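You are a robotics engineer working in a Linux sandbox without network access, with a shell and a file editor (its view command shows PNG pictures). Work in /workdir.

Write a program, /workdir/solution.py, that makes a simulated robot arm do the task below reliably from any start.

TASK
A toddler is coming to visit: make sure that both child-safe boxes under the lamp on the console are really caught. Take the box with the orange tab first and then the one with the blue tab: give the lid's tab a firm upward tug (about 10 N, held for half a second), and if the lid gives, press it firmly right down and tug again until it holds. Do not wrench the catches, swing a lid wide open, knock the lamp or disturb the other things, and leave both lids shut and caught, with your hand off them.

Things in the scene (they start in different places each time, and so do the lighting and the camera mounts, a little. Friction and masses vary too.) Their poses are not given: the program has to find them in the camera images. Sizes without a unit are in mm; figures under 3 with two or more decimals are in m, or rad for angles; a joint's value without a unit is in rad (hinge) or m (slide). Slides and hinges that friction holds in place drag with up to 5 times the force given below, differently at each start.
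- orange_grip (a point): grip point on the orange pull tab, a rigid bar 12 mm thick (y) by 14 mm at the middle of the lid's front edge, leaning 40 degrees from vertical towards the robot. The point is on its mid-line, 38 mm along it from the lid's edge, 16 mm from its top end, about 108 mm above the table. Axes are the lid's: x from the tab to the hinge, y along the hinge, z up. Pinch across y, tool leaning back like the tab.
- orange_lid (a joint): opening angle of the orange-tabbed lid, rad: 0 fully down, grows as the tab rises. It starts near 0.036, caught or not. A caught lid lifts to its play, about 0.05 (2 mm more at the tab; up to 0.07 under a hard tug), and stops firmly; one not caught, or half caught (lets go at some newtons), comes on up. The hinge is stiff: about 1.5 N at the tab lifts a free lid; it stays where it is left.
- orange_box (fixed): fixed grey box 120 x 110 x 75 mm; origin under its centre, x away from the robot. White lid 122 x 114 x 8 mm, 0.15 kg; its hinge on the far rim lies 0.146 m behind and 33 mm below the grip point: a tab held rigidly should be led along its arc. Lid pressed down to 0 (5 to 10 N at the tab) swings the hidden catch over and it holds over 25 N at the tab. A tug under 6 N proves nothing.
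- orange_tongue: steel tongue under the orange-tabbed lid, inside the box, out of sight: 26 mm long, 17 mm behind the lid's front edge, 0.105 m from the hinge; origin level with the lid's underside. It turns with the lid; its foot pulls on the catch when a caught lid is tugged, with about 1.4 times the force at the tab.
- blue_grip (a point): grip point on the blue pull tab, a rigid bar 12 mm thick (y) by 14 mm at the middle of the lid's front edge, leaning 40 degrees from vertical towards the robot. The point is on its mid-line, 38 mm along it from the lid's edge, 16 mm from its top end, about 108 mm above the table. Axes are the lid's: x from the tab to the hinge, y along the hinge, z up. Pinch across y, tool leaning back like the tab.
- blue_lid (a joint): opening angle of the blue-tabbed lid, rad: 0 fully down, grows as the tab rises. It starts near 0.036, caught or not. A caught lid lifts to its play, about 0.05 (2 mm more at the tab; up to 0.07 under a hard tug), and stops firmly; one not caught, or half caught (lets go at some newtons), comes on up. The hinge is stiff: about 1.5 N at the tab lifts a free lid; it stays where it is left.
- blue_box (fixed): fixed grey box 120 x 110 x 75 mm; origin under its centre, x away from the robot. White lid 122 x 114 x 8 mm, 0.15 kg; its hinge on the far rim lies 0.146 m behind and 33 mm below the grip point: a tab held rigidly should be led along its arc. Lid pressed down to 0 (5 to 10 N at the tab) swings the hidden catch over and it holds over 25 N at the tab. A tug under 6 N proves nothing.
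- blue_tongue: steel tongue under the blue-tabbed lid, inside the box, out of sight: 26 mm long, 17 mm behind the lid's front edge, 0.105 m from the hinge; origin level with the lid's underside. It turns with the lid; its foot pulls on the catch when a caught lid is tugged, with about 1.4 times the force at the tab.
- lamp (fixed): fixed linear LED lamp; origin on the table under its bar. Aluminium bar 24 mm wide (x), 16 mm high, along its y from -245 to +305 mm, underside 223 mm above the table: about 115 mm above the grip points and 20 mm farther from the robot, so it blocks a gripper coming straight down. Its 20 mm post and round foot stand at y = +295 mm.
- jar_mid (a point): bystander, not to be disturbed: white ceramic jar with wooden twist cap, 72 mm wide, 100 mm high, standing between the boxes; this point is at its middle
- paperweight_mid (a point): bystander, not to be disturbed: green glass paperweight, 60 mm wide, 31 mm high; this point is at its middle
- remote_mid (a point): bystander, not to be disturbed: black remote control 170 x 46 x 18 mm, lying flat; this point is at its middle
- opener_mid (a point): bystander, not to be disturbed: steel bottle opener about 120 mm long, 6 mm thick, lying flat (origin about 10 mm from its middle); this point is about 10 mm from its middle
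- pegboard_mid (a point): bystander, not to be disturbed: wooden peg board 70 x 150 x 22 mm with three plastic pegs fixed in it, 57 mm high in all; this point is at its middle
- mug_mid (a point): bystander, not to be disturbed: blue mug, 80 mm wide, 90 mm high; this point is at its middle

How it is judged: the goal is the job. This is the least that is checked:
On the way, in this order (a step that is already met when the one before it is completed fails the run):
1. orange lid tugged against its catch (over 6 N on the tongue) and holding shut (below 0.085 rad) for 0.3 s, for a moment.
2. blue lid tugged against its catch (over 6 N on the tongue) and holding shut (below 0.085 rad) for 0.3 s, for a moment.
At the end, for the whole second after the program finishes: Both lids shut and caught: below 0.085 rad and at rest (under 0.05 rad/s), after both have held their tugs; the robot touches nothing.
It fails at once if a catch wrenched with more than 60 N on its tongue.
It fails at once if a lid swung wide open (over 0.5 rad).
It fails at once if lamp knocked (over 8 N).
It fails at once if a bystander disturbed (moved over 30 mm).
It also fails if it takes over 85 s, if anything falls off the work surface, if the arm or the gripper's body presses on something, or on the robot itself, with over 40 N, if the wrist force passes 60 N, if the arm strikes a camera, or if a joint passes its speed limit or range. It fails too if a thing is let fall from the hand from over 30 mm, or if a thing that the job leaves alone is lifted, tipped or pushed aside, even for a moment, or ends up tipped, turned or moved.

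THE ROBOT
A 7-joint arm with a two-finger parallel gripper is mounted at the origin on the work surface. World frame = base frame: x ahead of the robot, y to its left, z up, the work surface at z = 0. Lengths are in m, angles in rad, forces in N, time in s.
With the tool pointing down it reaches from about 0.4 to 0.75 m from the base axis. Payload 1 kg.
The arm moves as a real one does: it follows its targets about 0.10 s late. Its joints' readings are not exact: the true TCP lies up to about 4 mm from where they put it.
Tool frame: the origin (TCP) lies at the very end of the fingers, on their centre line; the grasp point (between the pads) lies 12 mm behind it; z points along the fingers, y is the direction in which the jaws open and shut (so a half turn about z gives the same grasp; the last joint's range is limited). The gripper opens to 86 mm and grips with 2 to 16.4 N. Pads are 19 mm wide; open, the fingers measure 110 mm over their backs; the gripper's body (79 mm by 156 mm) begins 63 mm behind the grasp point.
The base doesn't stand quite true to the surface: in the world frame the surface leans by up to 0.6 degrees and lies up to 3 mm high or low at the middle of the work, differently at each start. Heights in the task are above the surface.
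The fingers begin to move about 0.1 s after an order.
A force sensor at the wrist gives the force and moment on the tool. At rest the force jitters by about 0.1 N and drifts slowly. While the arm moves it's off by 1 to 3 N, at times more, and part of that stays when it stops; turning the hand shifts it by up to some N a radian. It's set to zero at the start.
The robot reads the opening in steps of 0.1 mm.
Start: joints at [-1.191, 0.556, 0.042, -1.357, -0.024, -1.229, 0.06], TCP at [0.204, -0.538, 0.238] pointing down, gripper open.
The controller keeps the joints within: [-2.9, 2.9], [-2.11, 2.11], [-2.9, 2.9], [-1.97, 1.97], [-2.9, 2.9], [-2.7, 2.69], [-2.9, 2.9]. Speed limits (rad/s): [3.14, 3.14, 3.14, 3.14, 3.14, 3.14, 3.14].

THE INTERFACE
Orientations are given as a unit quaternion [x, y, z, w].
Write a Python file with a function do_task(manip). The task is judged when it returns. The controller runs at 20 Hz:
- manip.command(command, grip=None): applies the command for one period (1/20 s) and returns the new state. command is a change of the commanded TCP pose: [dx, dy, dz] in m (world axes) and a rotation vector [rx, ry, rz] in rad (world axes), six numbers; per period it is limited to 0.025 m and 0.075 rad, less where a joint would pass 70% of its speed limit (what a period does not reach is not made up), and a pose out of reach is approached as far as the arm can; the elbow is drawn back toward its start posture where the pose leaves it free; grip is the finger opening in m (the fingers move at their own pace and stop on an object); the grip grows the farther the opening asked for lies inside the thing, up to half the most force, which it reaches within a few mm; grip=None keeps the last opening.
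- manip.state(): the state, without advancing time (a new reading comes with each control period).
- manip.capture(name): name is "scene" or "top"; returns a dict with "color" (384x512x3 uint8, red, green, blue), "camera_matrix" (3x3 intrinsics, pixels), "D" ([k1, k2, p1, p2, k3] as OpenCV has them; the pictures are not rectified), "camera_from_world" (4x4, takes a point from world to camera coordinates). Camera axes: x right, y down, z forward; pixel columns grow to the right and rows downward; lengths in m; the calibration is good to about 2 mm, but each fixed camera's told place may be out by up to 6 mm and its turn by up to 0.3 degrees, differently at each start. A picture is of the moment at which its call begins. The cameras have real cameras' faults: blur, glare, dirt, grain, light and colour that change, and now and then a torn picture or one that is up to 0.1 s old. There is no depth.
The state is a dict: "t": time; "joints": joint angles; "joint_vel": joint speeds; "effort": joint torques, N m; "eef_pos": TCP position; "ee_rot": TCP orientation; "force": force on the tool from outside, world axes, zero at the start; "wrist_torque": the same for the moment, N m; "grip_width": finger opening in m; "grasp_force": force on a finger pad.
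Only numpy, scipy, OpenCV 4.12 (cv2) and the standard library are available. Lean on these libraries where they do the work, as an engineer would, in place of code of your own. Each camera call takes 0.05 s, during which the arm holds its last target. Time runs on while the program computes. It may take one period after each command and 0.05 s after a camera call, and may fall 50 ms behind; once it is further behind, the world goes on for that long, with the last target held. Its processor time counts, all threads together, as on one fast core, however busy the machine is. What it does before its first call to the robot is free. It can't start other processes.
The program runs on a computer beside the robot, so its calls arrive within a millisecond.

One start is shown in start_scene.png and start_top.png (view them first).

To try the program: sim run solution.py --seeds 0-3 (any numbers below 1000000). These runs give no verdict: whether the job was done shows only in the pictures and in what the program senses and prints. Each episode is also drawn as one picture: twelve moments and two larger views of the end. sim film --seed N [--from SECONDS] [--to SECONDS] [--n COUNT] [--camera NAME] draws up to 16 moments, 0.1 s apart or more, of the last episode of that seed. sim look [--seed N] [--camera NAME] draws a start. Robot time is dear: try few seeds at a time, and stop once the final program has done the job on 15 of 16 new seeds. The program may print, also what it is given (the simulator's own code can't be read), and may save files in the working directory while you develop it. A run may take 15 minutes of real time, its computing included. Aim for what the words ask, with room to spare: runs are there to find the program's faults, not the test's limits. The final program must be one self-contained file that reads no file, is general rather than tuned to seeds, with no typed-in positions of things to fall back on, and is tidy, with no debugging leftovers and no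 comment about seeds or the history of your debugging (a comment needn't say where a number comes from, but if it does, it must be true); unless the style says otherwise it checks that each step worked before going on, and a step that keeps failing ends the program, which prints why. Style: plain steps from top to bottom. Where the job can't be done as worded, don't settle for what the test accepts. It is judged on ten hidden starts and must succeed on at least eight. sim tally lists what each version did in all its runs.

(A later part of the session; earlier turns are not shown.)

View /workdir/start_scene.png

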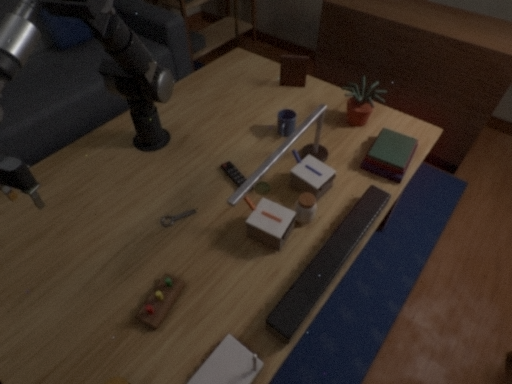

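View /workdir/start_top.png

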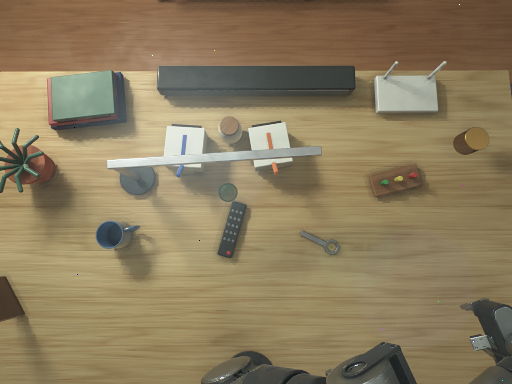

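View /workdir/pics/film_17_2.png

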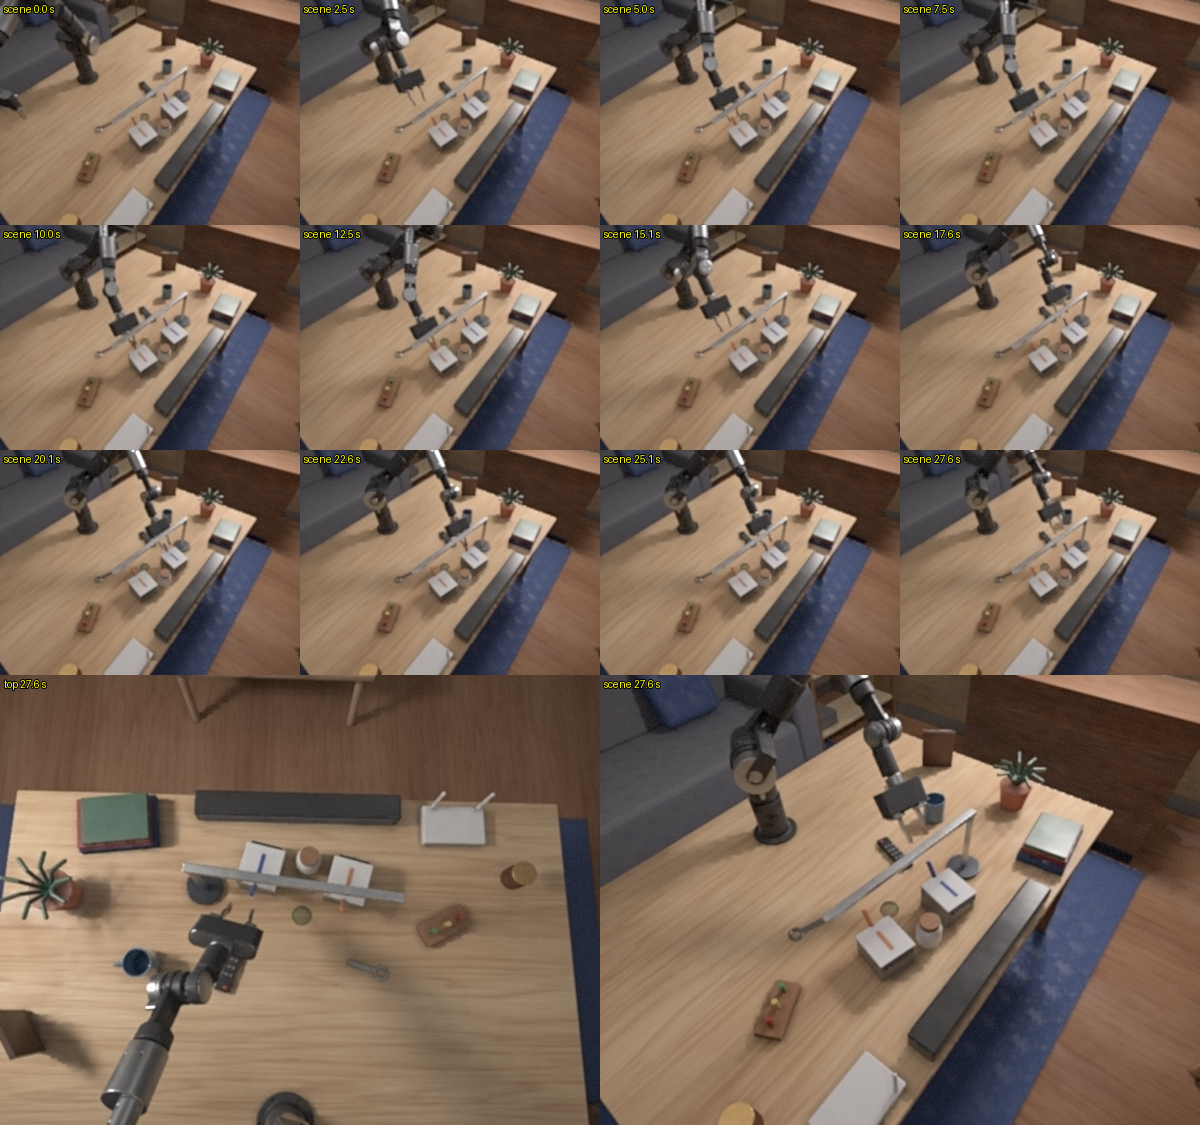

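```bash
cd /workdir; cat > solution.py <<'E'
"""Make sure that both child-safe boxes are caught: tug each lid, press it shut if it gives."""
import cv2
import numpy as np
from scipy import ndimage, optimize
from scipy.spatial.transform import Rotation

# The boxes, in their own frames (m, rad).
LID_SIZE = np.array([0.122, 0.114])
STRIPE_SIZE = np.array([0.070, 0.012])      # stripe in the tab's colour, in the middle of the lid
LID_TOP = 0.085
HINGE = np.array([0.060, 0.0, 0.075])
HINGE_TO_GRIP = np.array([-0.146, 0.0, 0.033])
TAB_LEAN = np.radians(40)
TAB_THICKNESS = 0.012
START_ANGLE = 0.036
GIVE_ANGLE = 0.075                          # beyond the play of a caught lid

# The part of the lids' plane that is searched.
CELL = 0.002
MAP_X = np.arange(0.35, 0.95, CELL)
MAP_Y = np.arange(-0.50, 0.50, CELL)
YAWS = np.radians(np.arange(-36, 37, 6))
CAMERA_SLACK = 7                            # cells by which a camera may be out
MIN_MATCH = 0.42

# The hand's work (m, N, s).
PERIOD = 0.05
OPENING = 0.05
GRIP_DEPTH = 0.015                          # finger ends beyond the grip point
STANDOFF = 0.045                            # finger ends short of the grip point
TUG_FORCE = 11.0
TUG_PROOF = 10.0                            # the hold counts while the tug is above this
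TUG_HOLD = 0.6
PRESS_FORCE = 11.0
PRESS_PROOF = 10.0
PRESS_HOLD = 0.3
TRIES = 4


class Failure(Exception):
    """A step did not work; the message says why."""


# ---------------------------------------------------------------- finding the boxes

def turn(yaw):
    return Rotation.from_euler("z", yaw).as_matrix()[:2, :2]


def lid_plane_view(manip, camera):
    """The median of a few pictures, redrawn as a map of the plane of the lids."""
    shots = [manip.capture(camera) for _ in range(5)]
    picture = np.median([shot["color"] for shot in shots], axis=0).astype(np.float32)
    matrix, distortion, pose = (np.asarray(shots[0][key]) for key in ("camera_matrix", "D", "camera_from_world"))
    world_from_cell = np.array([[0, CELL, MAP_X[0]], [CELL, 0, MAP_Y[0]], [0, 0, LID_TOP], [0, 0, 1]])
    maps = cv2.initUndistortRectifyMap(matrix, distortion, np.linalg.inv(pose[:3] @ world_from_cell),
                                       np.eye(3), (len(MAP_Y), len(MAP_X)), cv2.CV_32FC1)
    return cv2.remap(picture, *maps, cv2.INTER_LINEAR, borderMode=cv2.BORDER_REPLICATE)


def lid_scores(view):
    """For every yaw and cell, the match with a white lid that has a darker stripe and surround."""
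    span = np.arange(-36, 37) * CELL
    cells = np.stack(np.meshgrid(span, span, indexing="ij"), axis=-1)
    white = np.pad(view.min(axis=2), len(span) // 2, mode="edge")
    middle = np.s_[16:-16, 26:-26]
    scores = []
    for yaw in YAWS:
        local = np.abs(cells @ turn(yaw))
        lid, stripe = (np.all(local < size / 2, axis=-1) for size in (LID_SIZE, STRIPE_SIZE))
        template = np.float32(lid & ~stripe)
        scores.append((cv2.matchTemplate(white, template, cv2.TM_CCOEFF_NORMED)
                       + cv2.matchTemplate(white[middle], template[middle], cv2.TM_CCOEFF_NORMED)) / 2)
    return np.array(scores)


def outline(size):
    """Points round a centred rectangle, and their outward normals."""
    points, normals = [], []
    for normal in np.array([[1, 0], [-1, 0], [0, 1], [0, -1]]):
        side = np.abs(normal[::-1])
        for along in np.linspace(-0.85, 0.85, int(size @ side / 0.004)):
            points.append((normal + along * side) * size / 2)
            normals.append(normal)
    return np.array(points), np.array(normals)


def sample(image, pose, points):
    """A map's values at points given in the frame of a lid at pose (x, y, yaw)."""
    cells = (pose[:2] + points @ turn(pose[2]).T - [MAP_X[0], MAP_Y[0]]) / CELL
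    return ndimage.map_coordinates(image, cells.T, order=1, mode="nearest")


def fit_edges(view, pose):
    """Refine a lid's pose so that its rim and stripe lie on the edges in the map."""
    rim, rim_normals = outline(LID_SIZE)
    stripe, stripe_normals = outline(STRIPE_SIZE)
    points = np.vstack([rim, stripe])
    to_white = 0.003 * np.vstack([-rim_normals, stripe_normals])
    white = cv2.GaussianBlur(view.min(axis=2), (0, 0), 0.8)
    level = np.median(sample(white, pose, 0.6 * rim)) + 1

    def cost(trial):
        contrast = sample(white, trial, points + to_white) - sample(white, trial, points - to_white)
        return -np.mean(np.arcsinh(5 * contrast / level))

    simplex = pose + np.vstack([np.zeros(3), np.diag([0.003, 0.003, 0.04])])
    return optimize.minimize(cost, pose, method="Nelder-Mead",
                             options=dict(initial_simplex=simplex, xatol=2e-4, fatol=1e-3)).x


def stripe_redness(view, pose):
    """Red against blue in the stripe, relative to the white lid: positive for orange."""
    redness = np.log((view[..., 0] + 5) / (view[..., 2] + 5))
    return (np.median(sample(redness, pose, outline(STRIPE_SIZE)[0] * [0.8, 0.3]))
            - np.median(sample(redness, pose, outline(LID_SIZE)[0] * 0.75)))


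def look_for_lids(manip):
    """The poses (x, y, yaw), by colour, of up to two lids that both cameras see."""
    views = [lid_plane_view(manip, camera) for camera in ("top", "scene")]
    scores = [lid_scores(view) for view in views]
    agreed = np.minimum(*(ndimage.maximum_filter(s.max(axis=0), 2 * CAMERA_SLACK + 1) for s in scores))
    lids = {}
    for _ in range(2):
        _, match, _, (col, row) = cv2.minMaxLoc(agreed)
        if match < MIN_MATCH:
            break
        cv2.circle(agreed, (col, row), int(LID_SIZE[1] / CELL), -1, cv2.FILLED)
        reach = 2 * CAMERA_SLACK
        rows, cols = (slice(max(i - reach, 0), i + reach + 1) for i in (row, col))
        poses = []
        for view, score in zip(views, scores):
            k, r, c = ndimage.maximum_position(score[:, rows, cols])
            poses.append(fit_edges(view, np.array([MAP_X[rows][r], MAP_Y[cols][c], YAWS[k]])))
        colour = "orange" if sum(map(stripe_redness, views, poses)) > 0 else "blue"
        lids[colour] = np.mean(poses, axis=0)
    return lids


def find_boxes(manip):
    for _ in range(TRIES):
        lids = look_for_lids(manip)
        if len(lids) == 2:
            return [Box(colour, *lids[colour]) for colour in ("orange", "blue")]
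    raise Failure(f"could not find both lids in the pictures (found: {list(lids)})")


class Box:
    """Where a box's tab is, how it moves and how the hand is turned to pinch it (world frame)."""

    def __init__(self, colour, x, y, yaw):
        heading = Rotation.from_euler("z", yaw)
        lever = Rotation.from_euler("y", START_ANGLE).apply(HINGE_TO_GRIP)
        self.colour = colour
        self.radius = np.linalg.norm(lever)
        self.grip_point = np.array([x, y, 0.0]) + heading.apply(HINGE + lever)
        self.up = heading.apply(np.cross([0, 1, 0], lever)) / self.radius       # along the tab's arc
        self.hand = heading * Rotation.from_euler("xy", [np.pi, -TAB_LEAN])

    def along_tab(self, depth):
        return self.grip_point + self.hand.apply([0, 0, depth])


# ---------------------------------------------------------------- moving the free hand

def wait(manip, seconds, grip=None):
    return [manip.command(np.zeros(6), grip) for _ in range(round(seconds / PERIOD))]


def pose_error(manip, position, rotation):
    state = manip.state()
    return np.r_[position - state["eef_pos"], (rotation * Rotation.from_quat(state["ee_rot"]).inv()).as_rotvec()]


def move(manip, position, rotation, speed, tolerance):
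    """Glide along a straight line, then take out the error that is left. Stops at an obstacle."""
    free_force = manip.state()["force"]

    def step(change):
        if np.linalg.norm(manip.command(change)["force"] - free_force) > 10:
            raise Failure(f"the hand met something on its way to {position.round(3)}")

    way = pose_error(manip, position, rotation)
    seconds = max(np.linalg.norm(way[:3]) / speed, np.linalg.norm(way[3:]) / 0.4, 0.3)
    for share in -np.diff(np.cos(np.linspace(0, np.pi, round(seconds / PERIOD) + 1))) / 2:
        step(share * way)
    wait(manip, 0.15)
    for _ in range(round(3 / PERIOD)):
        error = pose_error(manip, position, rotation)
        if np.linalg.norm(error[:3]) < tolerance and np.linalg.norm(error[3:]) < 0.03:
            return
        step(0.15 * error)
    if np.linalg.norm(error[:3]) > 3 * tolerance or np.linalg.norm(error[3:]) > 0.08:
        raise Failure(f"the hand could not reach {position.round(3)}")


# ---------------------------------------------------------------- working a lid

class Hold:
    """A pinch on a tab: senses the force on the lid and the lid's angle, and controls the force."""

    GAINS = np.array([0.12, 0.12, 0.05]) * 1e-3     # m per N and period, tool axes; the arm is stiffest along z
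    MAX_STEP = 0.0008

    def __init__(self, manip, box, angle):
        """Begin with the open hand at rest round the tab, and the lid at the given angle."""
        self.manip, self.box = manip, box
        self.tare = np.mean([state["force"] for state in wait(manip, 0.6)[-6:]], axis=0)
        self.set_angle(angle)

    def set_angle(self, angle):
        self.shut_height = self.manip.state()["eef_pos"] @ self.box.up - angle * self.box.radius

    def angle(self):
        return (self.manip.state()["eef_pos"] @ self.box.up - self.shut_height) / self.box.radius

    def force(self):
        return self.tare - self.manip.state()["force"]

    def lift(self):
        return self.force() @ self.box.up

    def has_tab(self):
        state = self.manip.state()
        return abs(state["grip_width"] - TAB_THICKNESS) < 0.003 and state["grasp_force"] > 4

    def apply(self, lift, grip=None):
        """One period towards this force along the arc and none across it, so the hand follows the tab."""
        error = self.box.hand.inv().apply(lift * self.box.up - self.force())
        step = self.box.hand.apply(self.GAINS * error)
        step /= max(1.0, np.linalg.norm(step) / self.MAX_STEP)
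        self.manip.command(np.r_[step, 0, 0, 0], grip)

    def relax(self):
        for _ in range(round(2.5 / PERIOD)):
            if np.linalg.norm(self.force()) < 1.0:
                break
            self.apply(0.0)


def pinch_tab(manip, box, angle):
    """Put the fingers round the tab and close them, yielding sideways to centre on it."""
    for offset in (0.0, -0.007, 0.007):
        wait(manip, 0.4, OPENING)
        move(manip, box.along_tab(GRIP_DEPTH) + box.hand.apply([offset, 0, 0]), box.hand, 0.05, 0.001)
        hold = Hold(manip, box, angle)
        for opening in np.r_[np.linspace(OPENING, 0, 20), np.zeros(5)]:
            hold.apply(0.0, opening)
        hold.relax()
        if hold.has_tab():
            return hold
    raise Failure(f"could not get hold of the {box.colour} tab")


def tug(hold):
    """Tug the tab upwards. True if the lid stays shut under the full force."""
    firm = []
    for _ in range(round(6 / PERIOD)):
        hold.apply(TUG_FORCE)
        if hold.angle() > GIVE_ANGLE or not hold.has_tab():
            print(f"{hold.box.colour}: the lid gave")
            return False
        firm = firm + [hold.lift()] if hold.lift() > TUG_PROOF else []
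        if len(firm) * PERIOD >= TUG_HOLD:
            print(f"{hold.box.colour}: held {np.mean(firm):.1f} N for {TUG_HOLD} s at {hold.angle():.3f} rad")
            return True
    return False


def press(hold):
    """Press the lid down until it stands still under the full force."""
    angles = []
    count = round(PRESS_HOLD / PERIOD)
    for _ in range(round(7 / PERIOD)):
        hold.apply(-PRESS_FORCE)
        if hold.angle() < -0.04 or not hold.has_tab():
            break
        angles = angles + [hold.angle()] if -hold.lift() > PRESS_PROOF else []
        if len(angles) >= count and np.ptp(angles[-count:]) < 0.002:
            print(f"{hold.box.colour}: pressed down with {-hold.lift():.1f} N to {hold.angle():.3f} rad")
            hold.set_angle(0.0)
            return
    raise Failure(f"could not press the {hold.box.colour} lid down")


def let_go(manip, box):
    if wait(manip, 0.6, OPENING)[-1]["grip_width"] < 0.8 * OPENING:
        raise Failure(f"the fingers did not open at the {box.colour} tab")
    move(manip, box.along_tab(-STANDOFF), box.hand, 0.06, 0.004)


def secure(manip, box):
    move(manip, box.along_tab(-STANDOFF), box.hand, 0.12, 0.003)
    hold = pinch_tab(manip, box, START_ANGLE)
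    for _ in range(TRIES):
        if tug(hold):
            break
        press(hold)
    else:
        raise Failure(f"the {box.colour} lid does not catch")
    hold.relax()
    let_go(manip, box)


def do_task(manip):
    try:
        for box in find_boxes(manip):
            secure(manip, box)
        print("Both lids are shut and caught.")
    except Failure as why:
        print(f"Stopped: {why}")
E
cat > wrap.txt <<'E'

import pickle as _p, time as _t, sys as _s
_do=do_task
class _M:
    def __init__(s,m): s.m=m; s.log=[]; s.caps={'top':[],'scene':[]}
    def state(s): return s.m.state()
    def capture(s,n):
        c=s.m.capture(n); s.caps[n].append(c); return c
    def command(s,c,grip=None):
        st=s.m.command(c,grip); f=_s._getframe(1); names=[]; h=None
        while f:
            names.append(f.f_code.co_name)
            if f.f_code.co_name=='apply': h=f.f_locals['self']
            f=f.f_back
        ph=[n for n in names if n in('move','tug','press','relax','pinch_tab','let_go','sliptest')]
        s.log.append(dict(st,cmd=np.array(c),ph=ph[0] if ph else '',h=None if h is None else (h.angle(),h.lift(),h.box.hand.inv().apply(h.force()),h.box.hand.inv().apply(st['eef_pos']-h.box.grip_point))))
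        return st
def do_task(manip):
    m=_M(manip)
    try: _do(m)
    finally:
        k=_t.time_ns(); _p.dump(m.log,open('logs/%d.pkl'%k,'wb')); _p.dump(m.caps,open('data/%d.pkl'%k,'wb'))
        J=np.array([l['joints'] for l in m.log]); print('log',k,'maxq',np.abs(J).max(0).round(2))
E
cat > show.py <<'E'
import pickle,sys,numpy as np
np.set_printoptions(precision=1,suppress=True,linewidth=200)
L=pickle.load(open('logs/%s.pkl'%sys.argv[1],'rb')); n=int(sys.argv[2]); a,b=(map(float,sys.argv[3:5]) if len(sys.argv)>3 else (0,99))
for l in L[::n]:
    if l['h'] and a<l['t']<b: print('%.2f %s a=%.3f F=%.1f'%(l['t'],l['ph'],*l['h'][:2]),l['h'][2],l['h'][3]*1000,'%.1f'%(l['grip_width']*1000))
E
cat solution.py wrap.txt > dev.py; sim run dev.py --seeds 0-2
```

```text
seed 0: ran (34.36 s, 0.21 s of it while the program computed)
  peaks (forces smoothed over 0.04 s; joint_speed as a share of its limit): {'wrist_N': 15.11, 'joint_speed': 0.55}
  printed:
    orange: the lid gave
    orange: pressed down with 11.0 N to -0.001 rad
    orange: held 13.6 N for 0.6 s at 0.056 rad
    blue: held 13.8 N for 0.6 s at 0.069 rad
    Both lids are shut and caught.
    log 1799188075372590932 maxq [1.19 1.01 0.94 1.97 1.82 1.23 1.95]
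seed 1: ran (35.27 s, 0.22 s of it while the program computed)
  peaks (forces smoothed over 0.04 s; joint_speed as a share of its limit): {'wrist_N': 15.76, 'joint_speed': 0.48}
  printed:
    orange: the lid gave
    orange: pressed down with 11.5 N to 0.001 rad
    orange: held 13.9 N for 0.6 s at 0.070 rad
    blue: held 13.5 N for 0.6 s at 0.066 rad
    Both lids are shut and caught.
    log 1799188076925300613 maxq [1.19 0.66 0.57 1.97 1.71 1.23 1.71]
seed 2: ran (41.08 s, 0.18 s of it while the program computed)
  peaks (forces smoothed over 0.04 s; joint_speed as a share of its limit): {'wrist_N': 16.32, 'joint_speed': 0.48}
  printed:
    orange: the lid gave
    orange: pressed down with 10.6 N to 0.000 rad
    orange: held 14.1 N for 0.6 s at 0.068 rad
    blue: the lid gave
    blue: pressed down with 14.6 N to 0.029 rad
    blue: held 14.5 N for 0.6 s at 0.070 rad
    Both lids are shut and caught.
    log 1799188076530256960 maxq [1.19 0.94 0.94 1.97 2.01 1.23 1.79]
seed 0 drawn, picture: /workdir/pics/film_20_0.png
seed 1 drawn, picture: /workdir/pics/film_20_1.png
seed 2 drawn, picture: /workdir/pics/film_20_2.png
3 run
```

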